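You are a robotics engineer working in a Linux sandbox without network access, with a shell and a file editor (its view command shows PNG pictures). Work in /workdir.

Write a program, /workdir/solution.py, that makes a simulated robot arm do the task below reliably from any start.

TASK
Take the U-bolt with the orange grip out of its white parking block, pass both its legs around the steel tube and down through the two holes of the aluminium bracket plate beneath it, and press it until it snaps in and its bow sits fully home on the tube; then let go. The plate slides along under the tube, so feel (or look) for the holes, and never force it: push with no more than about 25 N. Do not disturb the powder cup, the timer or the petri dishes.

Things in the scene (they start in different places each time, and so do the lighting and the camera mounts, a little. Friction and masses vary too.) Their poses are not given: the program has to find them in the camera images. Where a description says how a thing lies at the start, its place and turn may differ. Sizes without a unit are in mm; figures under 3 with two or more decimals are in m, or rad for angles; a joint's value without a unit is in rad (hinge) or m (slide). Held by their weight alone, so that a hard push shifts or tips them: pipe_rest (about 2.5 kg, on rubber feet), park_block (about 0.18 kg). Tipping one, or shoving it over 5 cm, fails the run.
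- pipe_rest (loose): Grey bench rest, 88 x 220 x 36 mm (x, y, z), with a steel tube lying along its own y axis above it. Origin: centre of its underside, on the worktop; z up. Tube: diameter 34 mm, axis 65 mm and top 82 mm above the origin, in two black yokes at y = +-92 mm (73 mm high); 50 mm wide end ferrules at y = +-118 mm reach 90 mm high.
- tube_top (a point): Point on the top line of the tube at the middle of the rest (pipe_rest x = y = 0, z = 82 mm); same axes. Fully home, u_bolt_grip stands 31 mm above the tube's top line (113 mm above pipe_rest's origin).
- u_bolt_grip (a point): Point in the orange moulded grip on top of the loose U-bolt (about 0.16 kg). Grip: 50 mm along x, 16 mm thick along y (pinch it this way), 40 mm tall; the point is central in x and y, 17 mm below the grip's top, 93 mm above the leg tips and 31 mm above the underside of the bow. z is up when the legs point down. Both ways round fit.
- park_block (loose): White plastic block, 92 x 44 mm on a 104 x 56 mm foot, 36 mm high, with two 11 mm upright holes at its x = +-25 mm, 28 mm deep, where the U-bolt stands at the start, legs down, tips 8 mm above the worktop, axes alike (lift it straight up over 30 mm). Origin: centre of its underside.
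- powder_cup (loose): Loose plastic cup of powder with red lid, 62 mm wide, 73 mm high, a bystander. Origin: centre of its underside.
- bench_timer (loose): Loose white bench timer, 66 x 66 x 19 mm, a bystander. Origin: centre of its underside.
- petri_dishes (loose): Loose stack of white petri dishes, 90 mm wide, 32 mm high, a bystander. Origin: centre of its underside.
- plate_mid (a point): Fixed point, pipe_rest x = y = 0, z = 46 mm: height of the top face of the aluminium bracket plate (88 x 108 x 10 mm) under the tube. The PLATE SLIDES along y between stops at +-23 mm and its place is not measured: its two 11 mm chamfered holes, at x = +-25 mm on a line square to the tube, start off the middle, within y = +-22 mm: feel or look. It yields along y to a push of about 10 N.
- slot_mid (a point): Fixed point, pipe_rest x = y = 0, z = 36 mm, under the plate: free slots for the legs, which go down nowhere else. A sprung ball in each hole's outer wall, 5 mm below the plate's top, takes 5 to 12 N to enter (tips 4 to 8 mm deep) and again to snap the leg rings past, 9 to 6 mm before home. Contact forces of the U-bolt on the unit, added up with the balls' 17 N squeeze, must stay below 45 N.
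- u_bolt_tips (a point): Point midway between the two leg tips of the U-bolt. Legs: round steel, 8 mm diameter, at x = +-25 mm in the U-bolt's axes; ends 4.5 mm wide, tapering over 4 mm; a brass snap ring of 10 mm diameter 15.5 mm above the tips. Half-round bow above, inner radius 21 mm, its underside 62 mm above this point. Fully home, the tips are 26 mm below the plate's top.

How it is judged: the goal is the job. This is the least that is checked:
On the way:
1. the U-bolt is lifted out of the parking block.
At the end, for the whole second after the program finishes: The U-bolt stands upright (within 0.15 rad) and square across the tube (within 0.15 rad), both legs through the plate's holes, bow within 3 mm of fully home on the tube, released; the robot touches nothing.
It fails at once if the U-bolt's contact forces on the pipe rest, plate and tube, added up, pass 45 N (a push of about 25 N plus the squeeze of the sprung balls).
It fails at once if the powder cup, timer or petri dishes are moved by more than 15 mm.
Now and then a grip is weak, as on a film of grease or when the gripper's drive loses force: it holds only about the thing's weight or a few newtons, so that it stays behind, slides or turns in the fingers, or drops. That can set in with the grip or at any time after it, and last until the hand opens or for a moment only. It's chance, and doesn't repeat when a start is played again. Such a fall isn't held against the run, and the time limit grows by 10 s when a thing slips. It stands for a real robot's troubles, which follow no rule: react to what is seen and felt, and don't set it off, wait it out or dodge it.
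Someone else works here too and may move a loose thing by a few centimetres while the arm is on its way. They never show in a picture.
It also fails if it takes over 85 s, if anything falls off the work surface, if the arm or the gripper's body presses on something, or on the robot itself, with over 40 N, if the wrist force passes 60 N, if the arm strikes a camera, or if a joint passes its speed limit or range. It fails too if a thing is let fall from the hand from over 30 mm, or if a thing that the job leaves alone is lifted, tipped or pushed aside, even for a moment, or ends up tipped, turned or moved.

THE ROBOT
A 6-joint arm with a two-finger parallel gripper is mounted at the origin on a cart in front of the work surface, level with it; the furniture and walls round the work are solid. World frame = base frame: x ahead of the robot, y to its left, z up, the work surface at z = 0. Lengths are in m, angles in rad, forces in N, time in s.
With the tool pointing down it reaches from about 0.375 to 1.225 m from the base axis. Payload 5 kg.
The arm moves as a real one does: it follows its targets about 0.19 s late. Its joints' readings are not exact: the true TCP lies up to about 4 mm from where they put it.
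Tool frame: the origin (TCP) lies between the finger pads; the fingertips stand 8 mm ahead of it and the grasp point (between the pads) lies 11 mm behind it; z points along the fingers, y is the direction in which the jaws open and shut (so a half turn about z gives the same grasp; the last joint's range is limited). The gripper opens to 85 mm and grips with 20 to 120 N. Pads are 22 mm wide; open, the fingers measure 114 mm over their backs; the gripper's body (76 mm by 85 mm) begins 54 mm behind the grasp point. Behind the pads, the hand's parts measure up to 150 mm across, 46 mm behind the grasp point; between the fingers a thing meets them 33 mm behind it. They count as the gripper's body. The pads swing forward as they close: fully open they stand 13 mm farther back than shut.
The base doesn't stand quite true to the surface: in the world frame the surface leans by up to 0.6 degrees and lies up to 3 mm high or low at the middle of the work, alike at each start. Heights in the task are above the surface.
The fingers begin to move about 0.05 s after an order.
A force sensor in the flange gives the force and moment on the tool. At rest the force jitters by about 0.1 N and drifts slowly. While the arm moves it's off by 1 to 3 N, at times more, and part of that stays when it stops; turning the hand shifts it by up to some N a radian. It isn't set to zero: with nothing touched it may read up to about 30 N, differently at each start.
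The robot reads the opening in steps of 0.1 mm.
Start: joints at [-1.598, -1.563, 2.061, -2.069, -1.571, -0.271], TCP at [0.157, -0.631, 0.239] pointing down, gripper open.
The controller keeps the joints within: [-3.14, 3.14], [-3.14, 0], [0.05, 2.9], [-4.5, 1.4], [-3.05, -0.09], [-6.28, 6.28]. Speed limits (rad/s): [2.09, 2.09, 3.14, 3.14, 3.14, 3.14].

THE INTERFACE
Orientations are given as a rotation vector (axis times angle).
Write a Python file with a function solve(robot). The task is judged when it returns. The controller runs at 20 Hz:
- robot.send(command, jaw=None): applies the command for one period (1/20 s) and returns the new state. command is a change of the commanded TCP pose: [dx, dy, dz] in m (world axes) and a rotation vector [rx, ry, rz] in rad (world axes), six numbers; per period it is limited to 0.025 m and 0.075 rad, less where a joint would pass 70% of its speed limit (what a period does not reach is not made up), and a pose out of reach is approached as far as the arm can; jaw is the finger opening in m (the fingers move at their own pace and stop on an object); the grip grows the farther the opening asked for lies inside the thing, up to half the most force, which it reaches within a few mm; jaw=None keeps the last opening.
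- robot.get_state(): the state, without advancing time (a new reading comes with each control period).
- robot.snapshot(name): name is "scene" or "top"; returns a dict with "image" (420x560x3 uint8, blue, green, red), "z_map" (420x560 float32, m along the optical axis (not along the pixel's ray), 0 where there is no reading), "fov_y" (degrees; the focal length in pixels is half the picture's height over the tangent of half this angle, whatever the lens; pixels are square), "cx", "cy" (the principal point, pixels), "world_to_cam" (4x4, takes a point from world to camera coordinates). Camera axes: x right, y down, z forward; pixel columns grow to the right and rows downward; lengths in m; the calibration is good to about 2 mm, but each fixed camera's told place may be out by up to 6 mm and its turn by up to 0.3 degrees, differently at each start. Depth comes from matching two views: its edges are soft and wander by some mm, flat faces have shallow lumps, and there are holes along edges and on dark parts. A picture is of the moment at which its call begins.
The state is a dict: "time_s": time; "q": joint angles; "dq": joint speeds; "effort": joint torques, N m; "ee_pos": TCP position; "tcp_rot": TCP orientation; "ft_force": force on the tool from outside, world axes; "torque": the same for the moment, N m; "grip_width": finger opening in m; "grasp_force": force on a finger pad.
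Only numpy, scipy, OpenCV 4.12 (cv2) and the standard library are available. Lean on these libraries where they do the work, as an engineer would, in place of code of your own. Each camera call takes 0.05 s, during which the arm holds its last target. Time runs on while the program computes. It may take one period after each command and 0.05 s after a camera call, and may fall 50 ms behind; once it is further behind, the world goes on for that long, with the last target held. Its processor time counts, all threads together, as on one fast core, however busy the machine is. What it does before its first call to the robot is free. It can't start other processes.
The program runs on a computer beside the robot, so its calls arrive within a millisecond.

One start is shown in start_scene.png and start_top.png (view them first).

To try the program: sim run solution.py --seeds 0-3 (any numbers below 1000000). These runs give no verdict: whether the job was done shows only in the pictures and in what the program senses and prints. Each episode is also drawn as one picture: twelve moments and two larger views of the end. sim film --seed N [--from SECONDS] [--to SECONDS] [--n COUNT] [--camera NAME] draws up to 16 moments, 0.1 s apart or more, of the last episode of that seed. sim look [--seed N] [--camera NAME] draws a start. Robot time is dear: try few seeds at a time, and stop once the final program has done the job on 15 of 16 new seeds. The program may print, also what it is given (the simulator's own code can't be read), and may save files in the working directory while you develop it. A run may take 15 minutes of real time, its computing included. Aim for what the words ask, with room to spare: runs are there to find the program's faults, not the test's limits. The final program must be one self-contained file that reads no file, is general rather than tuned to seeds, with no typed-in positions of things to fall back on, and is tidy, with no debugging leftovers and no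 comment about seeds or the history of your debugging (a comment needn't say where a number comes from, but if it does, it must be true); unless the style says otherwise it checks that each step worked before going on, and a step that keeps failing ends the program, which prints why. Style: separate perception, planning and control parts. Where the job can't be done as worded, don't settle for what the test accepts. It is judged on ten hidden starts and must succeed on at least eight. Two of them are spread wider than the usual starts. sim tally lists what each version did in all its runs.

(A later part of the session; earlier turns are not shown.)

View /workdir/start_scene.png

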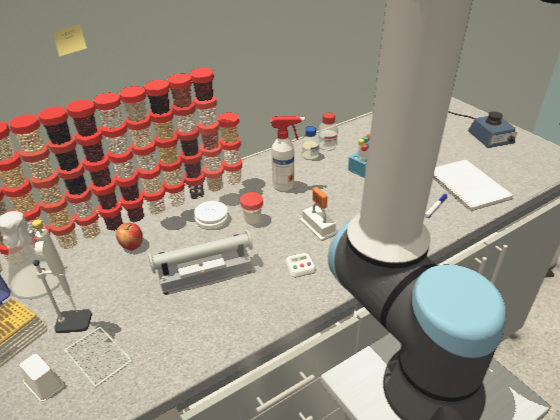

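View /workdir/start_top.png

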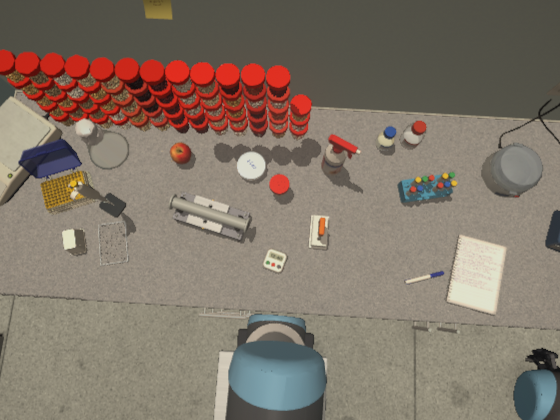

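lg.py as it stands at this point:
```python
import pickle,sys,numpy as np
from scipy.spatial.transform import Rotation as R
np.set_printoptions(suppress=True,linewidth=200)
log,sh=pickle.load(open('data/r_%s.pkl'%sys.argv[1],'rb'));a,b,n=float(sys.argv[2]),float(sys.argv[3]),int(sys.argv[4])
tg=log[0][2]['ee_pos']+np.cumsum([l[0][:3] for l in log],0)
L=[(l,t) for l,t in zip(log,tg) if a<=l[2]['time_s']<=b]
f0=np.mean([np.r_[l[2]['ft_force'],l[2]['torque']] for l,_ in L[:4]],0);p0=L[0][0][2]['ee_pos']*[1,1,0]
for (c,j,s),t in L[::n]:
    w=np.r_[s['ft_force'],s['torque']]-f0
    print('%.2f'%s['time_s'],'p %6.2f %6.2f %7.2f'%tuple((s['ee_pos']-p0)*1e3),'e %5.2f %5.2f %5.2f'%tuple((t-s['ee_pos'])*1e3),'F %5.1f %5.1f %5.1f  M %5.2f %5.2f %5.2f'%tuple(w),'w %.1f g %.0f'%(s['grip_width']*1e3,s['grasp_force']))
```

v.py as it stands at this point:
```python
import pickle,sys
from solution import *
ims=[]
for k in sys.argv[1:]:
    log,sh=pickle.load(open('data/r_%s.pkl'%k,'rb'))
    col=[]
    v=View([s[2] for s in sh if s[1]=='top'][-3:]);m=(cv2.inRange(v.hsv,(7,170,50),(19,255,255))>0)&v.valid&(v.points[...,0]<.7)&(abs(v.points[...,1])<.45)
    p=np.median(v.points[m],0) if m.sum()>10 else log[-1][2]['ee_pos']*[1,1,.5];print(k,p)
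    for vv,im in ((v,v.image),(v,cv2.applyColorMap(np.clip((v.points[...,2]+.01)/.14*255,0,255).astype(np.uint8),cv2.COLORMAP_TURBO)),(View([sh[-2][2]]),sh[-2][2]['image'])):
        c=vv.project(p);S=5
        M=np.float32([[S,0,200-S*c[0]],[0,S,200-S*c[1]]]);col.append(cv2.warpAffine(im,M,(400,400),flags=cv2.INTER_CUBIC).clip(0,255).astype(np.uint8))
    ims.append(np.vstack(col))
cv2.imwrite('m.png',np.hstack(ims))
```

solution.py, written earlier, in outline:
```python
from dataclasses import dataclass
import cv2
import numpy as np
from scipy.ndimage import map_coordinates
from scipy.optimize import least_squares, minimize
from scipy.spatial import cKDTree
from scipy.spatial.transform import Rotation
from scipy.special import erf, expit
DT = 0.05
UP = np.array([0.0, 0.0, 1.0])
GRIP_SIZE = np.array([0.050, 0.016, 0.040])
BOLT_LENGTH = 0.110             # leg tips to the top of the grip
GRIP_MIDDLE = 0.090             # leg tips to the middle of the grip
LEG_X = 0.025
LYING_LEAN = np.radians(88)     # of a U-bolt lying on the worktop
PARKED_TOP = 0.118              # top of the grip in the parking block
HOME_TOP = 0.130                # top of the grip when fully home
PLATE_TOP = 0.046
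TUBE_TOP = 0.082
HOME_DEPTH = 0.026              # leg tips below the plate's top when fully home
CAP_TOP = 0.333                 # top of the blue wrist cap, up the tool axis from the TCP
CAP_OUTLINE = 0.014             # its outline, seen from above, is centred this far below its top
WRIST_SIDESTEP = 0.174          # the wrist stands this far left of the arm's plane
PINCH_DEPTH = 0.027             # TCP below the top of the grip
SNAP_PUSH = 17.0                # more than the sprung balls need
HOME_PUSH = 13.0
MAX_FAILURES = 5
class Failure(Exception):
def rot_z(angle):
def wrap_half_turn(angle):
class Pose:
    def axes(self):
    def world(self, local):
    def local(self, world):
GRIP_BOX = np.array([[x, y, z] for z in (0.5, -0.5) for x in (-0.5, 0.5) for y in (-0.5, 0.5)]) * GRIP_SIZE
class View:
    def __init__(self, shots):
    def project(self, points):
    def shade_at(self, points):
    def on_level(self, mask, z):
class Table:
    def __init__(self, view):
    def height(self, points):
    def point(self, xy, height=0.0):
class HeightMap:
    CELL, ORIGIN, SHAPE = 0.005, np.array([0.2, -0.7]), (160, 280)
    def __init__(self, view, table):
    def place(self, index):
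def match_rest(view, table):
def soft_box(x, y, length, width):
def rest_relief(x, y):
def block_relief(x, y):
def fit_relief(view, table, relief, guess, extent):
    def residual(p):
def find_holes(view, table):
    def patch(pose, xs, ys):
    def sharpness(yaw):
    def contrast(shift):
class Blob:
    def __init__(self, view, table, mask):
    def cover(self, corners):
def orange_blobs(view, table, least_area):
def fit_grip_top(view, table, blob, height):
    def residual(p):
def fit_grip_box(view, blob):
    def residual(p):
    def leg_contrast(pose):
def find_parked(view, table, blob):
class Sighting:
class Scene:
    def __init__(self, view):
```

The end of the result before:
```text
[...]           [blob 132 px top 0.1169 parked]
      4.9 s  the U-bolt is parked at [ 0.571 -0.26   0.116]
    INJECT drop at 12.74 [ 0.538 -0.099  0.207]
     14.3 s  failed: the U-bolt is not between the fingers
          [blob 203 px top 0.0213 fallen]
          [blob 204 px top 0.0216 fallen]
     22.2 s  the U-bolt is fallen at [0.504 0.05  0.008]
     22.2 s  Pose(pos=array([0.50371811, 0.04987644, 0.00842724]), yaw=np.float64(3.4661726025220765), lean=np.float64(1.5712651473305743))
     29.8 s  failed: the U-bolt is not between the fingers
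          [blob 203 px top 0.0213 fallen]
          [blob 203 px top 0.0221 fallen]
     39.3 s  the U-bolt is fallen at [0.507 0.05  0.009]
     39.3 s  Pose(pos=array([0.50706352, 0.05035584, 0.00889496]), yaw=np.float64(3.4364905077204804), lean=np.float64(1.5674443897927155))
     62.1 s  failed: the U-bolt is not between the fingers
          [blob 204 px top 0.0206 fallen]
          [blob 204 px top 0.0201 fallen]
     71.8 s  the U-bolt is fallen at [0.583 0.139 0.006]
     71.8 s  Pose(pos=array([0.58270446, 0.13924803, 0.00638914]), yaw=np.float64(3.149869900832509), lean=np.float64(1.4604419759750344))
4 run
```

```bash
cd /workdir; python3 lg.py 20087 26.3 31 2; echo; python3 lg.py 55152 25.5 30 2;echo; python3 lg.py 55152 43 62.5 4; echo;python3 lg.py 55152 76 80 2; python3 lg.py 87635 26 31 8; cat > v.py <<'E'
import pickle,sys
from solution import *
ims=[]
for k,i in (('20087',-3),('55152',11),('55152',-3)):
    log,sh=pickle.load(open('data/r_%s.pkl'%k,'rb'))
    s=Scene(View([x[2] for x in sh[:3]]));v=View([x[2] for x in sh[i:][:3]]);s.see_bolt(v);p=s.bolt.grip
    c=v.project(p.pos);S=6;M=np.float32([[S,0,250-S*c[0]],[0,S,200-S*c[1]]]);im=cv2.warpAffine(v.image,M,(500,400),flags=cv2.INTER_CUBIC).clip(0,255).astype(np.uint8)
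    for q in list(GRIP_BOX)+[[x,0,z] for x in(-.025,.025) for z in(-.09,-.07,-.05)]:
        cv2.circle(im,tuple((M@np.r_[v.project(p.world(q)),1]).round().astype(int).tolist()),2,(255,0,0),-1)
    hm=cv2.applyColorMap(np.clip((s.table.height(v.points)+.01)/.04*255,0,255).astype(np.uint8),cv2.COLORMAP_TURBO)
    ims.append(np.vstack([im,cv2.warpAffine(hm,M,(500,400))]))
cv2.imwrite('m.png',np.hstack(ims))
E
python3 v.py; cp data/r_20087.pkl keep/lie1.pkl; cp data/r_55152.pkl keep/lie2.pkl
```

View /workdir/m.png

```text
26.33 p   0.00   0.00   71.68 e -0.12  0.03 -17.53 F   0.5   0.3   0.3  M  0.00 -0.00 -0.01 w 70.0 g 0
26.43 p  -0.03  -0.00   61.92 e -0.09  0.03 -14.64 F  -0.1  -0.6  -0.2  M -0.00  0.00  0.00 w 70.0 g 0
26.53 p  -0.13   0.02   53.73 e  0.01  0.01 -8.16 F  -0.3  -0.6  -0.4  M -0.00  0.01 -0.02 w 70.0 g 0
26.63 p  -0.20   0.04   48.66 e  0.08 -0.01 -6.00 F  -0.2   0.1   0.4  M  0.01  0.00 -0.00 w 70.0 g 0
26.73 p  -0.14   0.01   45.20 e  0.02  0.02 -5.45 F  -0.3  -0.3   0.7  M -0.01  0.01 -0.00 w 70.0 g 0
26.83 p  -0.13   0.03   42.12 e  0.00  0.00 -5.28 F  -0.3   0.1   0.7  M  0.01 -0.00 -0.00 w 70.0 g 0
26.93 p  -0.14   0.02   39.13 e  0.02  0.01 -5.21 F  -0.1   0.0   0.5  M  0.00  0.01  0.00 w 70.0 g 0
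27.03 p  -0.13   0.03   36.20 e  0.00  0.00 -5.20 F  -0.1   0.6   0.6  M  0.01  0.00 -0.01 w 70.0 g 0
27.13 p  -0.12   0.02   33.29 e -0.00  0.01 -5.19 F   0.2  -0.4   0.4  M -0.00 -0.01 -0.01 w 70.0 g 0
27.23 p  -0.12   0.02   30.38 e  0.00  0.01 -5.19 F   0.1  -0.1   0.4  M  0.00  0.01 -0.00 w 70.0 g 0
27.33 p  -0.12   0.02   27.46 e -0.00  0.00 -5.20 F   0.0  -0.1   0.3  M -0.01 -0.00 -0.00 w 70.0 g 0
27.43 p  -0.13   0.02   24.62 e  0.00  0.01 -3.21 F  -0.2   0.2   0.2  M  0.00 -0.00  0.00 w 70.0 g 0
27.53 p  -0.18   0.02   22.65 e  0.06  0.01 -1.24 F  -0.3   0.1   0.2  M -0.01  0.00 -0.00 w 70.0 g 0
27.63 p  -0.17   0.04   21.83 e  0.05 -0.01 -0.41 F  -0.2   0.0   0.3  M  0.00  0.00 -0.00 w 70.0 g 0
27.73 p  -0.15   0.02   21.56 e  0.02  0.01 -0.14 F  -0.2  -0.0   0.4  M  0.00  0.00  0.00 w 70.0 g 0
27.83 p  -0.14   0.03   21.45 e  0.02  0.00 -0.03 F   0.0   0.1   0.5  M  0.00 -0.00  0.00 w 70.0 g 0
27.93 p  -0.12   0.02   21.39 e -0.00  0.01 -0.75 F  -0.1   0.2   0.6  M -0.00 -0.00 -0.01 w 70.0 g 0
28.03 p  -0.12   0.03   20.99 e -0.00 -0.00 -1.14 F   0.1   0.1   0.7  M -0.00 -0.00 -0.01 w 70.0 g 0
28.13 p  -0.11   0.02   20.39 e -0.01  0.00 -1.32 F   0.2   0.1   0.6  M  0.02  0.01  0.00 w 70.0 g 0
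28.23 p  -0.13   0.01   19.64 e  0.01  0.01 -1.35 F   0.4  -0.1   0.2  M -0.01  0.00 -0.01 w 70.0 g 0
28.33 p  -0.12   0.03   18.88 e  0.00  0.00 -1.38 F   0.5  -0.3   0.3  M  0.01 -0.00 -0.03 w 70.0 g 0
28.43 p  -0.13   0.02   18.10 e  0.00  0.01 -1.38 F  -0.0  -0.5   0.2  M -0.00 -0.01 -0.01 w 70.0 g 0
28.53 p  -0.13   0.03   17.33 e  0.01 -0.00 -1.39 F   0.0  -0.3   0.6  M -0.01 -0.01 -0.01 w 70.0 g 0
28.63 p  -0.12   0.03   16.55 e -0.00  0.00 -1.39 F  -0.0  -0.2   0.3  M  0.00  0.01 -0.00 w 70.0 g 0
28.73 p  -0.12   0.03   15.77 e -0.00  0.00 -1.39 F  -0.0  -0.0   0.1  M -0.00 -0.01  0.00 w 70.0 g 0
28.83 p  -0.14   0.02   14.97 e  0.02  0.01 -1.38 F   0.1   0.0   0.1  M -0.01  0.01 -0.00 w 70.0 g 0
28.93 p  -0.13   0.02   14.20 e  0.00  0.01 -1.39 F   0.2   0.1   0.1  M  0.01 -0.00 -0.00 w 70.0 g 0
29.03 p  -0.13   0.03   13.42 e  0.01 -0.00 -1.39 F   0.3   0.2   0.6  M  0.01  0.00 -0.01 w 70.0 g 0
29.13 p  -0.12   0.02   12.64 e -0.00  0.01 -1.40 F   0.3   0.4   0.2  M  0.01 -0.00 -0.02 w 70.0 g 0
29.23 p  -0.13   0.03   11.85 e  0.01  0.00 -1.39 F   0.2   0.1   0.1  M -0.01  0.00 -0.01 w 70.0 g 0
29.33 p  -0.12   0.02   11.08 e  0.00  0.01 -1.40 F  -0.1  -0.1   0.3  M -0.00  0.01  0.00 w 70.0 g 0
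29.43 p  -0.13   0.03   10.29 e  0.01 -0.00 -1.39 F   0.1   0.3   0.3  M -0.01  0.00 -0.00 w 70.0 g 0
29.53 p  -0.14   0.02    9.50 e  0.01  0.01 -1.39 F   0.3   0.2   0.5  M  0.01  0.00 -0.01 w 70.0 g 0
29.63 p  -0.13   0.02    8.72 e  0.01  0.01 -1.39 F   0.4  -0.1   0.6  M  0.00 -0.01 -0.00 w 70.0 g 0
29.73 p  -0.13   0.03    7.95 e  0.00 -0.00 -1.40 F  -0.1   0.1   0.4  M  0.01  0.01 -0.00 w 70.0 g 0
29.83 p  -0.13   0.02    7.15 e  0.01  0.01 -1.38 F  -0.2  -0.0   0.4  M  0.00 -0.01  0.00 w 70.0 g 0
29.93 p  -0.14   0.01    6.36 e  0.02  0.01 -1.37 F  -0.1  -0.1   0.3  M  0.01  0.01 -0.00 w 70.0 g 0
30.03 p  -0.13   0.04    5.59 e  0.00 -0.01 -1.39 F  -0.1  -0.0   0.4  M -0.00  0.00 -0.00 w 70.0 g 0
30.13 p  -0.12   0.02    4.81 e  0.00  0.00 -1.39 F  -0.2   0.0   0.3  M -0.00 -0.00 -0.00 w 70.0 g 0
30.23 p  -0.13   0.03    4.06 e  0.01  0.00 -0.64 F  -0.2   0.4   0.3  M -0.00  0.00  0.00 w 68.4 g 0
30.33 p  -0.15   0.03    3.65 e  0.02 -0.00 -0.23 F  -0.4   0.2   0.3  M  0.00  0.00  0.01 w 65.1 g 0
30.43 p   0.26  -0.05    3.93 e -0.38  0.08 -0.51 F  -9.1   1.7  23.9  M  0.44  3.12 -0.03 w 62.1 g 11
30.53 p   0.58  -0.15    4.48 e -0.70  0.18 -1.07 F -22.5   3.7  52.3  M  0.91  7.17 -0.05 w 59.2 g 26

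25.54 p   0.00   0.00   87.92 e -0.14  0.03 -17.18 F  -0.5   0.0   0.5  M -0.01 -0.00 -0.00 w 70.0 g 0
25.64 p   0.02  -0.02   78.30 e -0.16  0.05 -17.20 F  -0.1  -0.2  -0.2  M  0.00  0.01 -0.01 w 70.0 g 0
25.74 p   0.02  -0.02   68.67 e -0.16  0.05 -16.60 F  -0.1   0.0  -0.0  M  0.01  0.01 -0.01 w 70.0 g 0
25.84 p  -0.06   0.00   59.50 e -0.08  0.03 -10.80 F  -0.4   0.3  -0.4  M  0.00 -0.00 -0.00 w 70.0 g 0
25.94 p  -0.20   0.03   53.01 e  0.06  0.00 -6.62 F  -0.5   0.5  -0.7  M  0.01  0.01  0.01 w 70.0 g 0
26.04 p  -0.17   0.02   49.11 e  0.03  0.00 -5.63 F  -0.3   0.1  -0.3  M -0.01  0.00  0.00 w 70.0 g 0
26.14 p  -0.15   0.02   45.91 e  0.01  0.01 -5.34 F  -0.4   0.2  -0.5  M  0.01  0.01 -0.00 w 70.0 g 0
26.24 p  -0.14   0.03   42.90 e -0.00  0.00 -5.25 F  -0.3   0.5  -0.6  M  0.01  0.01  0.00 w 70.0 g 0
26.34 p  -0.12   0.03   39.97 e -0.02  0.00 -5.23 F  -0.3   0.7   0.3  M -0.01 -0.00  0.00 w 70.0 g 0
26.44 p  -0.12   0.02   37.05 e -0.02  0.01 -5.22 F  -0.2   0.3  -0.1  M  0.01 -0.00  0.01 w 70.0 g 0
26.54 p  -0.14   0.01   34.12 e -0.00  0.01 -5.20 F   0.2   0.0  -0.4  M  0.01 -0.00  0.00 w 70.0 g 0
26.64 p  -0.12   0.02   31.22 e -0.01  0.01 -5.21 F   0.2  -0.5   0.1  M -0.01  0.01 -0.01 w 70.0 g 0
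26.74 p  -0.13   0.02   28.30 e -0.01  0.01 -4.60 F  -0.0   0.4  -0.3  M  0.01  0.01 -0.00 w 70.0 g 0
26.84 p  -0.17   0.03   25.75 e  0.03 -0.00 -2.05 F  -0.0   0.6  -0.7  M  0.01 -0.00  0.00 w 70.0 g 0
26.94 p  -0.19   0.04   24.44 e  0.06 -0.01 -0.74 F   0.0   0.2  -0.6  M -0.00 -0.01  0.01 w 70.0 g 0
27.04 p  -0.16   0.03   23.95 e  0.03  0.00 -0.25 F  -0.0   0.1  -0.5  M -0.00  0.00  0.01 w 70.0 g 0
27.14 p  -0.15   0.03   23.78 e  0.01  0.00 -0.08 F   0.0   0.1  -0.1  M -0.00  0.00 -0.00 w 70.0 g 0
27.24 p  -0.16   0.03   23.72 e  0.02 -0.00 -0.41 F  -0.1   0.1  -0.1  M -0.00  0.00  0.00 w 70.0 g 0
27.34 p  -0.13   0.03   23.52 e -0.01 -0.00 -1.00 F   0.1   0.3  -0.3  M  0.00 -0.01  0.01 w 70.0 g 0
27.44 p  -0.12   0.03   23.00 e -0.01 -0.00 -1.26 F   0.0   0.1  -0.5  M  0.00  0.01  0.00 w 70.0 g 0
27.54 p  -0.13   0.02   22.31 e -0.01  0.01 -1.35 F  -0.3   0.1  -0.3  M  0.00  0.01 -0.01 w 70.0 g 0
27.64 p  -0.14   0.03   21.55 e  0.00  0.00 -1.37 F  -0.2   0.2  -0.4  M -0.00  0.02  0.00 w 70.0 g 0
27.74 p  -0.14   0.02   20.79 e -0.00  0.01 -1.39 F  -0.1   0.0  -0.2  M -0.01 -0.00 -0.01 w 70.0 g 0
27.84 p  -0.13   0.03   20.01 e -0.01  0.00 -1.40 F   0.1  -0.1  -0.1  M -0.02  0.00 -0.01 w 70.0 g 0
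27.94 p  -0.13   0.03   19.23 e -0.00 -0.00 -1.40 F  -0.0   0.1  -0.3  M -0.01 -0.01 -0.01 w 70.0 g 0
28.04 p  -0.14   0.03   18.44 e -0.00 -0.01 -1.39 F  -0.0   0.0  -0.2  M -0.01  0.00 -0.01 w 70.0 g 0
28.14 p  -0.11   0.02   17.67 e -0.02  0.01 -1.41 F  -0.4  -0.1   1.8  M -0.01  0.12 -0.01 w 70.0 g 1
28.24 p   0.05  -0.03   17.04 e -0.09  0.04  0.31 F  -1.9   0.8   8.8  M  0.10  0.86 -0.04 w 70.0 g 4
28.34 p   0.12  -0.04   17.03 e -0.16  0.05  0.32 F  -2.0   0.6   7.9  M  0.13  0.87 -0.04 w 70.0 g 4
28.44 p   0.08  -0.02   17.26 e -0.10  0.03  0.81 F  -1.6   0.4   5.1  M  0.08  0.66 -0.03 w 70.0 g 3
28.54 p  -0.05   0.01   17.81 e  0.15 -0.02  4.63 F  -0.8   0.3   0.3  M  0.02  0.14 -0.01 w 70.0 g 0
28.64 p  -0.01   0.00   19.98 e  0.12 -0.02  3.20 F  -0.1   0.5  -0.6  M  0.01  0.01 -0.00 w 70.0 g 0
28.74 p   0.12  -0.02   21.89 e -0.01  0.00  1.28 F  -0.3   0.5  -0.7  M -0.00  0.02 -0.01 w 70.0 g 0
28.84 p   0.15  -0.02   22.73 e -0.03  0.00  0.45 F   0.1   0.6  -0.6  M  0.02 -0.00  0.00 w 70.0 g 0
28.94 p   0.14  -0.02   23.01 e -0.02  0.01  0.16 F  -0.1   0.4  -0.5  M  0.01  0.01  0.00 w 68.4 g 0
29.04 p   0.13  -0.03   23.12 e -0.01  0.01  0.05 F  -0.2   0.6  -0.7  M  0.00  0.01  0.01 w 65.1 g 0
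29.14 p   0.11  -0.01   23.14 e  0.01 -0.00  0.03 F  -0.2   0.5  -0.7  M  0.02  0.01 -0.01 w 61.8 g 0
29.24 p   0.10  -0.03   23.15 e  0.01  0.01  0.02 F  -0.2   0.5  -0.8  M  0.01  0.02 -0.00 w 58.5 g 0
29.34 p   0.12  -0.03   23.17 e -0.01  0.01  0.01 F  -0.1   0.4  -0.7  M -0.01  0.03  0.00 w 55.2 g 0
29.44 p   0.09  -0.01   23.15 e  0.03 -0.00  0.02 F  -0.4   0.4  -0.3  M -0.03  0.07  0.00 w 51.9 g 0
29.54 p   0.10  -0.01   23.16 e  0.02 -0.01  0.01 F  -0.5   0.6  -0.4  M  0.02  0.10  0.01 w 48.7 g 0
29.64 p   0.15  -0.07   23.23 e -0.03  0.05 -0.06 F  -3.7   0.6   8.0  M -0.04  1.15 -0.03 w 45.4 g 4
29.74 p   0.59  -0.23   23.64 e -0.47  0.22 -0.46 F  -7.7   0.3  19.3  M -0.14  2.46 -0.05 w 42.3 g 10
29.84 p   0.61  -0.24   23.66 e -0.49  0.22 -0.49 F  -6.4  -0.2  17.4  M -0.27  1.92 -0.04 w 42.3 g 9
29.94 p   0.42  -0.11   23.46 e -0.30  0.09 -0.29 F  -0.4   0.5  -0.2  M  0.01 -0.00  0.00 w 48.1 g 0

43.02 p   0.00   0.00   53.93 e  0.06 -0.00 -6.78 F   0.0   0.1  -0.4  M  0.01  0.01  0.00 w 70.0 g 0
43.22 p   0.05   0.01   46.67 e  0.01 -0.01 -5.35 F   0.2   0.5  -0.1  M  0.01  0.00  0.00 w 70.0 g 0
43.42 p   0.06  -0.01   40.72 e  0.00  0.01 -5.22 F   0.1  -0.1  -0.3  M -0.00 -0.00  0.01 w 70.0 g 0
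43.62 p   0.08  -0.01   34.88 e -0.02  0.01 -5.21 F  -0.4   0.1  -0.8  M  0.01  0.02 -0.00 w 70.0 g 0
43.82 p   0.08  -0.00   29.06 e -0.02 -0.00 -4.60 F   0.3  -0.1   0.0  M -0.00 -0.01  0.01 w 70.0 g 0
44.02 p   0.01   0.00   25.20 e  0.05 -0.00 -0.74 F  -0.1   0.1  -0.7  M  0.01 -0.01  0.00 w 70.0 g 0
44.22 p   0.04   0.01   24.53 e  0.02 -0.01 -0.07 F   0.3   0.1  -0.1  M  0.01 -0.00 -0.00 w 70.0 g 0
44.42 p   0.07  -0.00   24.28 e -0.01  0.00 -1.00 F   0.1   0.1   0.1  M  0.01  0.00  0.01 w 70.0 g 0
44.62 p   0.07  -0.01   23.07 e -0.01  0.01 -1.36 F  -0.1   0.1  -0.1  M  0.00 -0.01  0.00 w 70.0 g 0
44.82 p   0.07  -0.00   21.54 e -0.01 -0.00 -1.39 F  -0.0   0.1  -0.3  M  0.00 -0.01  0.00 w 70.0 g 0
45.02 p   0.07  -0.01   19.99 e -0.01  0.01 -1.40 F  -0.0  -0.1  -0.3  M  0.00 -0.00 -0.00 w 70.0 g 0
45.22 p   0.06  -0.00   18.42 e -0.00 -0.00 -1.39 F  -0.1  -0.3  -0.5  M -0.01  0.01  0.00 w 70.0 g 0
45.42 p   0.07  -0.00   16.86 e -0.00 -0.00 -1.40 F   0.0   0.1   0.1  M  0.01 -0.01  0.01 w 70.0 g 0
45.62 p   0.05  -0.00   15.27 e  0.01 -0.00 -1.38 F   0.4  -0.1  -0.1  M -0.00 -0.01 -0.00 w 70.0 g 0
45.82 p   0.22  -0.04   13.82 e -0.16  0.04 -1.50 F   1.0  -0.0   2.0  M  0.01 -0.12  0.00 w 70.0 g 1
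46.02 p   0.47  -0.10   13.12 e -0.17  0.06  0.37 F   1.2   0.1   2.8  M  0.03 -0.18 -0.00 w 70.0 g 1
46.22 p   0.29  -0.06   13.92 e  0.16 -0.02  4.62 F  -0.0   0.1  -0.8  M  0.01 -0.02  0.00 w 70.0 g 0
46.42 p   0.48  -0.09   17.99 e -0.01  0.01  1.27 F  -0.0  -0.2  -0.2  M -0.01  0.00  0.00 w 70.0 g 0
46.62 p   0.50  -0.08   19.11 e -0.03 -0.00  0.15 F   0.3  -0.2  -0.8  M -0.01 -0.00 -0.01 w 68.4 g 0
46.82 p   0.48  -0.08   19.23 e -0.01 -0.00  0.02 F   0.2  -0.2  -0.9  M  0.00  0.01  0.01 w 61.8 g 0
47.02 p   0.44  -0.08   19.23 e  0.03  0.00  0.03 F  -0.5  -0.3  -0.2  M -0.00  0.21  0.00 w 55.2 g 0
47.22 p   0.49  -0.06   19.28 e -0.01 -0.02 -0.02 F  -1.1   0.5   2.6  M  0.15  0.40 -0.02 w 49.1 g 24
47.42 p   0.63  -0.10   19.43 e -0.16  0.02 -0.17 F  -2.4   1.0   7.1  M  0.21  0.79 -0.04 w 47.6 g 60
47.62 p   0.63  -0.11   19.47 e -0.16  0.02  1.26 F  -1.9   0.6   5.8  M  0.08  0.60 -0.03 w 47.6 g 60
47.82 p   0.29  -0.06   22.61 e  0.19 -0.03  8.41 F   0.0  -0.1  -2.7  M  0.05  0.01  0.01 w 47.5 g 62
48.02 p   0.37  -0.07   32.41 e  0.11 -0.02 10.38 F  -0.1  -0.1  -2.3  M  0.04  0.00  0.01 w 47.5 g 62
48.22 p   0.39  -0.06   43.92 e  0.08 -0.02 10.63 F   0.2  -0.1  -2.1  M  0.05  0.02 -0.00 w 47.5 g 62
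48.42 p   0.41  -0.06   55.66 e  0.07 -0.03 10.29 F  -0.2   0.1  -1.8  M  0.03  0.01  0.01 w 47.5 g 62
48.62 p   0.47  -0.07   65.60 e  0.00 -0.01  3.66 F  -0.0  -0.1  -1.5  M  0.05 -0.00  0.00 w 47.5 g 62
48.82 p   0.38  -0.06   68.79 e  0.09 -0.03  3.89 F   0.2  -0.1  -1.9  M  0.03 -0.01 -0.00 w 47.5 g 62
49.02 p   0.18  -0.03   77.08 e  0.29 -0.06 20.57 F   0.3  -0.1  -2.8  M  0.04  0.01  0.02 w 47.5 g 62
49.22 p   0.51  -0.09  101.22 e -0.04  0.01 25.81 F   0.2   0.4  -2.7  M  0.05 -0.01  0.01 w 47.5 g 62
49.42 p   0.65  -0.12  129.94 e -0.18  0.03 26.46 F   0.4  -0.2  -1.7  M  0.05 -0.00  0.01 w 47.5 g 62
49.62 p   0.67  -0.13  159.25 e -0.20  0.05 26.52 F  -0.7   0.9  -2.2  M  0.06  0.02  0.00 w 47.5 g 62
49.82 p   0.73  -0.14  187.84 e -0.26  0.06 18.13 F   0.4  -0.9  -1.6  M  0.06  0.00  0.01 w 47.5 g 62
50.02 p   1.01   0.35  203.57 e  4.10  5.26  3.26 F  -0.1  -0.6  -1.6  M -0.04  0.06 -0.01 w 47.5 g 62
50.22 p   8.58   9.87  206.33 e 17.12 21.08  0.50 F  -0.9  -0.9  -1.4  M -0.09  0.11  0.00 w 47.5 g 62
50.42 p  30.25  35.97  206.91 e 24.22 30.36 -0.08 F  -0.6  -0.3  -0.3  M -0.01  0.04  0.01 w 47.5 g 62
50.62 p  55.57  67.06  206.95 e 15.37 19.54 -0.12 F   0.7   0.7  -2.0  M  0.13 -0.07  0.03 w 47.5 g 62
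50.82 p  69.46  84.67  206.73 e  3.53  4.46 -3.33 F   0.6  -0.2  -1.3  M  0.13 -0.07  0.05 w 47.5 g 62
51.02 p  72.72  88.58  198.73 e  0.28  0.55 -20.26 F   0.9  -0.6  -1.1  M  0.04 -0.02  0.05 w 47.5 g 62
51.22 p  73.08  89.07  174.46 e -0.08  0.07 -25.33 F  -0.0  -0.7  -1.4  M  0.03 -0.01  0.06 w 47.5 g 62
51.42 p  73.15  89.13  145.77 e -0.16  0.01 -25.96 F   0.5  -0.1  -2.2  M  0.03 -0.02  0.05 w 47.5 g 62
51.62 p  73.15  89.12  116.50 e -0.15  0.01 -26.03 F  -0.2   0.1  -1.4  M  0.02 -0.01  0.05 w 47.5 g 62
51.82 p  72.97  89.12   89.58 e  0.02  0.01 -12.79 F   0.3  -1.2  -2.5  M  0.03 -0.01  0.05 w 47.5 g 62
52.02 p  72.88  89.14   76.76 e  0.12 -0.00 -9.28 F  -0.1  -0.4  -0.9  M  0.01 -0.01  0.05 w 47.5 g 62
52.22 p  72.92  89.14   65.96 e  0.08 -0.01 -10.24 F   0.5  -0.2  -2.3  M  0.01 -0.02  0.06 w 47.5 g 62
52.42 p  72.92  89.15   54.35 e  0.08 -0.02 -10.38 F   0.2  -1.2  -1.4  M -0.03 -0.01  0.04 w 47.5 g 62
52.62 p  72.92  89.14   42.61 e  0.07 -0.00 -10.40 F  -0.1  -0.3  -1.7  M -0.04 -0.01  0.05 w 47.5 g 62
52.82 p  72.80  89.13   32.11 e  0.20  0.00 -3.32 F   0.0  -0.8  -2.5  M -0.06 -0.01  0.04 w 47.5 g 62
53.02 p  72.83  89.14   29.09 e  0.16 -0.00 -0.31 F   0.1  -0.6  -2.1  M -0.06 -0.01  0.05 w 47.5 g 62
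53.22 p  72.86  89.15   28.71 e  0.14 -0.02  0.07 F   0.1  -0.4  -2.1  M -0.05 -0.00  0.05 w 47.5 g 62
53.42 p  72.90  89.14   28.28 e  0.10 -0.01 -1.07 F   0.3  -0.3  -1.6  M -0.05  0.00  0.05 w 47.5 g 62
53.62 p  72.87  89.14   26.90 e  0.13 -0.01 -1.26 F   0.0  -0.6  -1.5  M -0.07 -0.00  0.05 w 47.5 g 62
53.82 p  72.88  89.14   25.37 e  0.12 -0.01 -1.30 F   0.1  -0.6  -1.6  M -0.05  0.00  0.05 w 47.5 g 62
54.02 p  72.86  89.15   23.79 e  0.14 -0.01 -1.30 F   0.3  -0.3  -1.4  M -0.07 -0.01  0.05 w 47.5 g 62
54.22 p  72.91  89.14   22.25 e  0.08 -0.01 -1.34 F   0.1  -0.2  -1.0  M -0.06  0.00  0.05 w 47.5 g 62
54.42 p  72.98  89.15   20.73 e  0.02 -0.01 -1.38 F   0.4  -0.1  -0.1  M -0.06  0.04  0.04 w 47.5 g 62
54.62 p  73.27  89.22   19.71 e -0.22 -0.05  0.29 F  -4.4   1.0  12.5  M  0.28  1.37  0.00 w 47.5 g 63
54.82 p  73.04  89.18   19.87 e  0.00 -0.01  0.13 F   0.0  -0.7  -0.5  M -0.08  0.01  0.05 w 56.4 g 0
55.02 p  73.04  89.17   19.99 e  0.01 -0.00  0.02 F  -0.0  -0.6  -0.3  M -0.08  0.01  0.04 w 65.4 g 0
55.22 p  73.05  89.17   20.01 e -0.01  0.01 -0.01 F  -0.1  -0.7  -0.3  M -0.08  0.01  0.04 w 70.0 g 0
55.42 p  72.92  89.18   21.59 e  0.12 -0.01  9.78 F   0.3  -0.4  -1.3  M -0.09  0.00  0.06 w 70.0 g 0
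55.62 p  73.11  89.16   32.35 e -0.07  0.01  5.60 F   0.6  -0.2  -0.5  M -0.07 -0.01  0.05 w 70.0 g 0
55.82 p  73.18  89.08   36.98 e -0.14  0.14 -0.34 F   0.1  -1.1  -0.6  M -0.10 -0.00  0.04 w 70.0 g 0
56.02 p  72.92  88.96   35.70 e  0.11  0.36 -2.10 F   0.7  -0.5  -0.4  M  0.09  0.01  0.07 w 70.0 g 0
56.22 p  72.49  88.74   31.96 e  0.53  0.69 -2.20 F   0.2  -0.9  -0.1  M  0.49  0.02  0.07 w 70.0 g 0
56.42 p  72.15  88.58   27.98 e  0.86  0.98 -1.88 F   0.4   0.1  -0.7  M  1.00  0.02  0.11 w 70.0 g 0
56.62 p  72.16  88.84   24.98 e  0.83  0.79 -1.05 F   0.4   0.7  -1.2  M  1.45  0.05  0.11 w 70.0 g 0
56.82 p  72.58  89.42   23.58 e  0.42  0.22 -0.14 F   0.4   0.3  -1.3  M  1.67  0.06  0.11 w 70.0 g 0
57.02 p  72.90  89.66   23.36 e  0.10 -0.01  0.07 F   0.5   0.3  -1.3  M  1.68  0.06  0.11 w 70.0 g 0
57.22 p  72.99  89.65   23.00 e  0.00 -0.01 -1.15 F   0.3   0.2  -0.7  M  1.65  0.07  0.13 w 70.0 g 0
57.42 p  73.00  89.66   21.64 e -0.00 -0.01 -1.38 F   0.6   0.6  -1.3  M  1.66  0.08  0.12 w 70.0 g 0
57.62 p  72.99  89.64   20.07 e  0.01 -0.00 -1.41 F   0.6   0.6  -1.2  M  1.67  0.07  0.12 w 70.0 g 0
57.82 p  72.99  89.65   18.48 e  0.01 -0.00 -1.41 F   0.7   0.9  -0.8  M  1.67  0.07  0.12 w 70.0 g 0
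58.02 p  72.99  89.65   16.90 e  0.00 -0.00 -1.41 F   0.4   0.4  -1.3  M  1.66  0.08  0.12 w 70.0 g 0
58.22 p  73.00  89.63   15.31 e  0.00  0.01 -1.41 F   0.0   0.7  -1.0  M  1.67  0.08  0.11 w 70.0 g 0
58.42 p  73.00  89.63   13.72 e  0.00  0.01 -1.42 F   0.1   0.2  -0.9  M  1.66  0.08  0.12 w 70.0 g 0
58.62 p  72.99  89.63   12.13 e  0.00  0.01 -1.41 F   0.5   0.2  -1.0  M  1.66  0.08  0.12 w 70.0 g 0
58.82 p  73.01  89.65   10.55 e -0.01 -0.00 -1.42 F   0.2   0.4  -1.5  M  1.67  0.08  0.10 w 70.0 g 0
59.02 p  73.00  89.64    8.95 e -0.00 -0.00 -1.41 F   0.2   0.5  -0.8  M  1.68  0.06  0.11 w 70.0 g 0
59.22 p  73.05  89.62    7.44 e -0.05  0.02 -1.50 F  -3.5   1.5   9.4  M -0.00  1.01 -0.60 w 70.0 g 5
59.42 p  73.08  89.62    7.46 e -0.03  0.01 -0.01 F  -4.6   1.4   9.2  M -0.04  1.28 -0.88 w 70.0 g 5
59.62 p  73.00  89.61    8.89 e  0.09  0.02  4.57 F   0.2   0.4  -0.2  M  1.68  0.07  0.11 w 70.0 g 0
59.82 p  73.13  89.65   12.68 e -0.03 -0.02  0.79 F   0.3   0.1  -1.0  M  1.65  0.08  0.12 w 70.0 g 0
60.02 p  73.09  89.62   13.36 e -0.00  0.01  0.11 F   0.5   0.2  -1.3  M  1.67  0.06  0.11 w 66.8 g 0
60.22 p  73.08  89.63   13.44 e  0.01  0.00  0.03 F   0.6   0.1  -1.3  M  1.68  0.07  0.12 w 60.2 g 0
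60.42 p  73.09  89.62   13.45 e  0.00  0.01  0.02 F   0.4   0.3  -1.3  M  1.67  0.07  0.11 w 53.6 g 0
60.62 p  73.22  89.63   13.63 e -0.13 -0.00 -0.16 F  -1.2   0.8   3.1  M  0.80  0.44 -0.23 w 48.6 g 61
60.82 p  73.12  89.63   13.48 e -0.03 -0.00 -0.02 F   0.7  -0.4  -1.4  M  1.59  0.03  0.19 w 49.9 g 5
61.02 p  73.09  89.62   13.73 e -0.00  0.01  3.05 F   0.8   0.0  -2.2  M  1.76 -0.01  0.20 w 49.9 g 4
61.22 p  73.05  89.61   18.94 e  0.04  0.02  9.23 F   0.1   0.8  -2.4  M  1.75  0.05  0.15 w 49.9 g 3
61.42 p  73.06  89.62   29.51 e  0.03  0.01 10.42 F   0.3   0.4  -0.9  M  1.67  0.07  0.12 w 45.7 g 0
61.62 p  73.11  89.65   41.17 e -0.02 -0.02 10.53 F   0.7   0.6  -1.6  M  1.69  0.07  0.12 w 42.0 g 0
61.82 p  73.14  89.64   52.87 e -0.05 -0.01  9.12 F   0.4   0.7  -1.3  M  1.67  0.08  0.13 w 42.0 g 0
62.02 p  73.20  89.67   61.29 e -0.11 -0.04  2.17 F   0.5   0.7  -1.2  M  1.65  0.08  0.12 w 42.0 g 0
62.22 p  73.14  89.64   63.20 e -0.04 -0.01  0.26 F   0.5   0.6  -1.0  M  1.67  0.06  0.12 w 55.2 g 0
62.42 p  73.10  89.64   63.43 e -0.01 -0.01  0.03 F   0.5   0.4  -1.5  M  1.68  0.08  0.13 w 70.0 g 0

76.04 p   0.00   0.00   40.32 e  0.00  0.00 -5.24 F  -0.3  -0.1   0.1  M -0.01 -0.00 -0.00 w 70.0 g 0
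76.14 p   0.00   0.01   37.39 e -0.00 -0.01 -5.22 F   0.1  -0.3  -0.1  M -0.00  0.01 -0.00 w 70.0 g 0
76.24 p   0.01   0.01   34.46 e -0.00 -0.00 -5.21 F  -0.1  -0.2   0.2  M -0.01 -0.01 -0.01 w 70.0 g 0
76.34 p   0.03   0.00   31.55 e -0.02  0.00 -5.22 F  -0.2  -0.3  -0.4  M -0.01  0.02 -0.01 w 70.0 g 0
76.44 p   0.02   0.00   28.64 e -0.02  0.00 -5.21 F  -0.1   0.0  -0.6  M  0.01  0.02 -0.00 w 70.0 g 0
76.54 p  -0.00  -0.01   25.71 e  0.00  0.01 -4.59 F   0.2  -0.2  -0.4  M -0.00  0.01  0.00 w 70.0 g 0
76.64 p  -0.04   0.01   23.17 e  0.04 -0.01 -2.05 F  -0.1   0.4  -0.4  M  0.00  0.01 -0.01 w 70.0 g 0
76.74 p  -0.05   0.01   21.86 e  0.05 -0.00 -0.74 F   0.2   0.3  -0.4  M  0.01 -0.00 -0.00 w 70.0 g 0
76.84 p  -0.05   0.01   21.35 e  0.05 -0.00 -0.23 F  -0.3   0.2  -0.1  M  0.00  0.01 -0.00 w 70.0 g 0
76.94 p  -0.02   0.00   21.19 e  0.02  0.00 -0.07 F  -0.4   0.5   0.0  M -0.01  0.02 -0.01 w 70.0 g 0
77.04 p  -0.01   0.00   21.13 e  0.02  0.00 -0.41 F  -0.4   0.2   0.0  M  0.00  0.01 -0.01 w 70.0 g 0
77.14 p   0.00  -0.00   20.94 e -0.00  0.01 -0.99 F  -0.2   0.4   0.1  M -0.01  0.01 -0.00 w 70.0 g 0
77.24 p   0.01   0.01   20.42 e -0.01 -0.00 -1.25 F  -0.2   0.4   0.1  M  0.01  0.01  0.00 w 70.0 g 0
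77.34 p   0.00   0.00   19.72 e -0.00  0.00 -1.34 F  -0.1   0.1   0.3  M -0.01  0.01  0.00 w 70.0 g 0
77.44 p   0.01   0.01   18.98 e -0.01 -0.00 -1.38 F  -0.2   0.4   0.1  M -0.01  0.01 -0.01 w 70.0 g 0
77.54 p   0.00  -0.00   18.20 e  0.00  0.01 -1.38 F   0.1   0.5   0.2  M -0.01 -0.00  0.01 w 70.0 g 0
77.64 p  -0.00   0.00   17.42 e  0.01  0.00 -1.39 F   0.0   0.3  -0.1  M -0.00 -0.00  0.01 w 70.0 g 0
77.74 p   0.00   0.00   16.64 e -0.00  0.00 -1.39 F  -0.4   0.1  -0.1  M -0.01  0.01 -0.01 w 70.0 g 0
77.84 p   0.00   0.00   15.86 e -0.00  0.00 -1.39 F  -0.1  -0.2  -0.1  M -0.01  0.01 -0.01 w 70.0 g 0
77.94 p   0.01   0.01   15.08 e -0.00 -0.01 -1.39 F  -0.0  -0.2  -0.3  M -0.00  0.01 -0.00 w 70.0 g 0
78.04 p  -0.01   0.01   14.29 e  0.01 -0.00 -1.39 F   0.0  -0.0  -0.3  M  0.00  0.01 -0.00 w 70.0 g 0
78.14 p   0.00   0.00   13.51 e -0.00  0.00 -1.39 F   0.1  -0.4  -0.0  M -0.01  0.01  0.01 w 70.0 g 0
78.24 p   0.01   0.00   12.73 e -0.01  0.00 -1.40 F   0.1  -0.1  -0.0  M  0.00 -0.00  0.01 w 70.0 g 0
78.34 p  -0.02   0.01   11.93 e  0.02 -0.00 -1.38 F  -0.3  -0.0  -0.2  M -0.01  0.01 -0.00 w 70.0 g 0
78.44 p  -0.01   0.00   11.16 e  0.02  0.00 -1.38 F  -0.4  -0.1   0.1  M -0.01  0.01  0.00 w 70.0 g 0
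78.54 p   0.00   0.00   10.38 e -0.00  0.00 -1.39 F  -0.1  -0.1  -0.2  M -0.02  0.01 -0.01 w 70.0 g 0
78.64 p   0.00  -0.00    9.60 e  0.00  0.01 -1.39 F   0.2   0.0  -0.3  M  0.01  0.01 -0.01 w 70.0 g 0
78.74 p   0.01   0.01    8.82 e -0.01 -0.01 -1.40 F  -0.3  -0.3  -0.5  M -0.01  0.01 -0.01 w 70.0 g 0
78.84 p   0.01  -0.01    8.04 e -0.01  0.01 -1.39 F  -0.2  -0.0   0.0  M -0.00  0.01 -0.01 w 70.0 g 0
78.94 p  -0.00  -0.00    7.25 e  0.00  0.01 -1.39 F   0.0  -0.1  -0.3  M -0.01  0.02  0.00 w 70.0 g 0
79.04 p   0.00   0.00    6.47 e -0.00  0.00 -1.40 F  -0.3   0.1  -0.5  M -0.00  0.01  0.01 w 70.0 g 0
79.14 p  -0.00   0.00    5.68 e  0.00  0.00 -1.39 F  -0.3   0.1  -0.5  M -0.00  0.01 -0.01 w 70.0 g 0
79.24 p  -0.00   0.01    4.90 e  0.00 -0.01 -1.39 F  -0.3   0.2  -0.4  M -0.00  0.02  0.01 w 70.0 g 0
79.34 p  -0.00   0.01    4.12 e  0.00 -0.00 -1.00 F  -0.2   0.2  -0.4  M -0.00  0.01 -0.02 w 70.0 g 0
79.44 p   0.01  -0.00    3.53 e -0.00  0.01 -0.41 F   0.1  -0.1  -0.1  M -0.00  0.00 -0.01 w 66.8 g 0
79.54 p   0.31  -0.01    3.61 e -0.31  0.02 -0.49 F -11.1  -0.3  21.4  M -0.10  3.54 -0.01 w 63.8 g 11
79.64 p   0.52  -0.02    4.15 e -0.51  0.02 -1.03 F -13.4  -0.3  45.8  M -0.20  4.70 -0.02 w 60.9 g 23
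26.02 p   0.00   0.00  125.96 e -0.34 -0.06 -0.86 F   0.0  -0.0  -0.1  M  0.00  0.02  0.00 w 15.3 g 60
26.43 p   0.06   0.01  124.86 e -0.40 -0.08 -0.89 F   0.1  -0.2   0.1  M -0.01 -0.07 -0.00 w 15.3 g 60
26.82 p   0.07   0.01  123.74 e -0.41 -0.07 -0.90 F   0.4  -0.2   0.0  M -0.01 -0.10  0.00 w 15.3 g 60
27.23 p   0.07   0.01  122.61 e -0.41 -0.08 -0.90 F   0.7  -0.2   0.2  M -0.00 -0.13 -0.00 w 15.3 g 60
27.62 p   0.09  -0.01  121.50 e -0.42 -0.09 -0.93 F   0.6  -0.2  -0.3  M -0.01 -0.14 -0.00 w 15.3 g 60
28.02 p   0.10  -0.06  120.34 e -0.43 -0.11 -0.93 F   0.2  -0.7  -0.1  M  0.01 -0.15 -0.00 w 15.3 g 60
28.43 p   0.09  -0.10  119.18 e -0.42 -0.12 -0.91 F   0.7  -0.0   0.1  M  0.16 -0.15  0.01 w 15.3 g 60
28.82 p   0.09  -0.11  118.06 e -0.43 -0.10 -0.92 F   0.6   0.6  -0.1  M  0.19 -0.14 -0.00 w 15.3 g 60
29.23 p   0.08  -0.12  116.90 e -0.41 -0.10 -0.90 F   0.5   0.5  -0.1  M  0.17 -0.14  0.00 w 15.4 g 59
29.62 p   0.10  -0.12  115.78 e -0.43 -0.10 -0.91 F   0.8   0.4  -0.0  M  0.17 -0.15  0.00 w 15.4 g 59
30.02 p   0.15  -0.10  114.71 e -0.47 -0.12 -0.93 F  -0.1   0.3   3.4  M  0.07  0.10  0.00 w 15.4 g 59
30.43 p   0.33  -0.06  114.45 e -0.81 -0.20 -0.30 F  -2.2  -0.7  10.1  M -0.20  0.89  0.00 w 15.4 g 60
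30.82 p  -0.37  -0.25  115.03 e -0.11 -0.01  0.06 F   0.9   0.6  -5.4  M  0.17 -0.27 -0.00 w 15.4 g 58
Traceback (most recent call last):
  File "/workdir/v.py", line 6, in <module>
    s=Scene(View([x[2] for x in sh[:3]]));v=View([x[2] for x in sh[i:][:3]]);s.see_bolt(v);p=s.bolt.grip
                                                                             ~~~~~~~~~~^^^
  File "/workdir/solution.py", line 363, in see_bolt
    raise Failure("the U-bolt is not in view")
solution.Failure: the U-bolt is not in view
```

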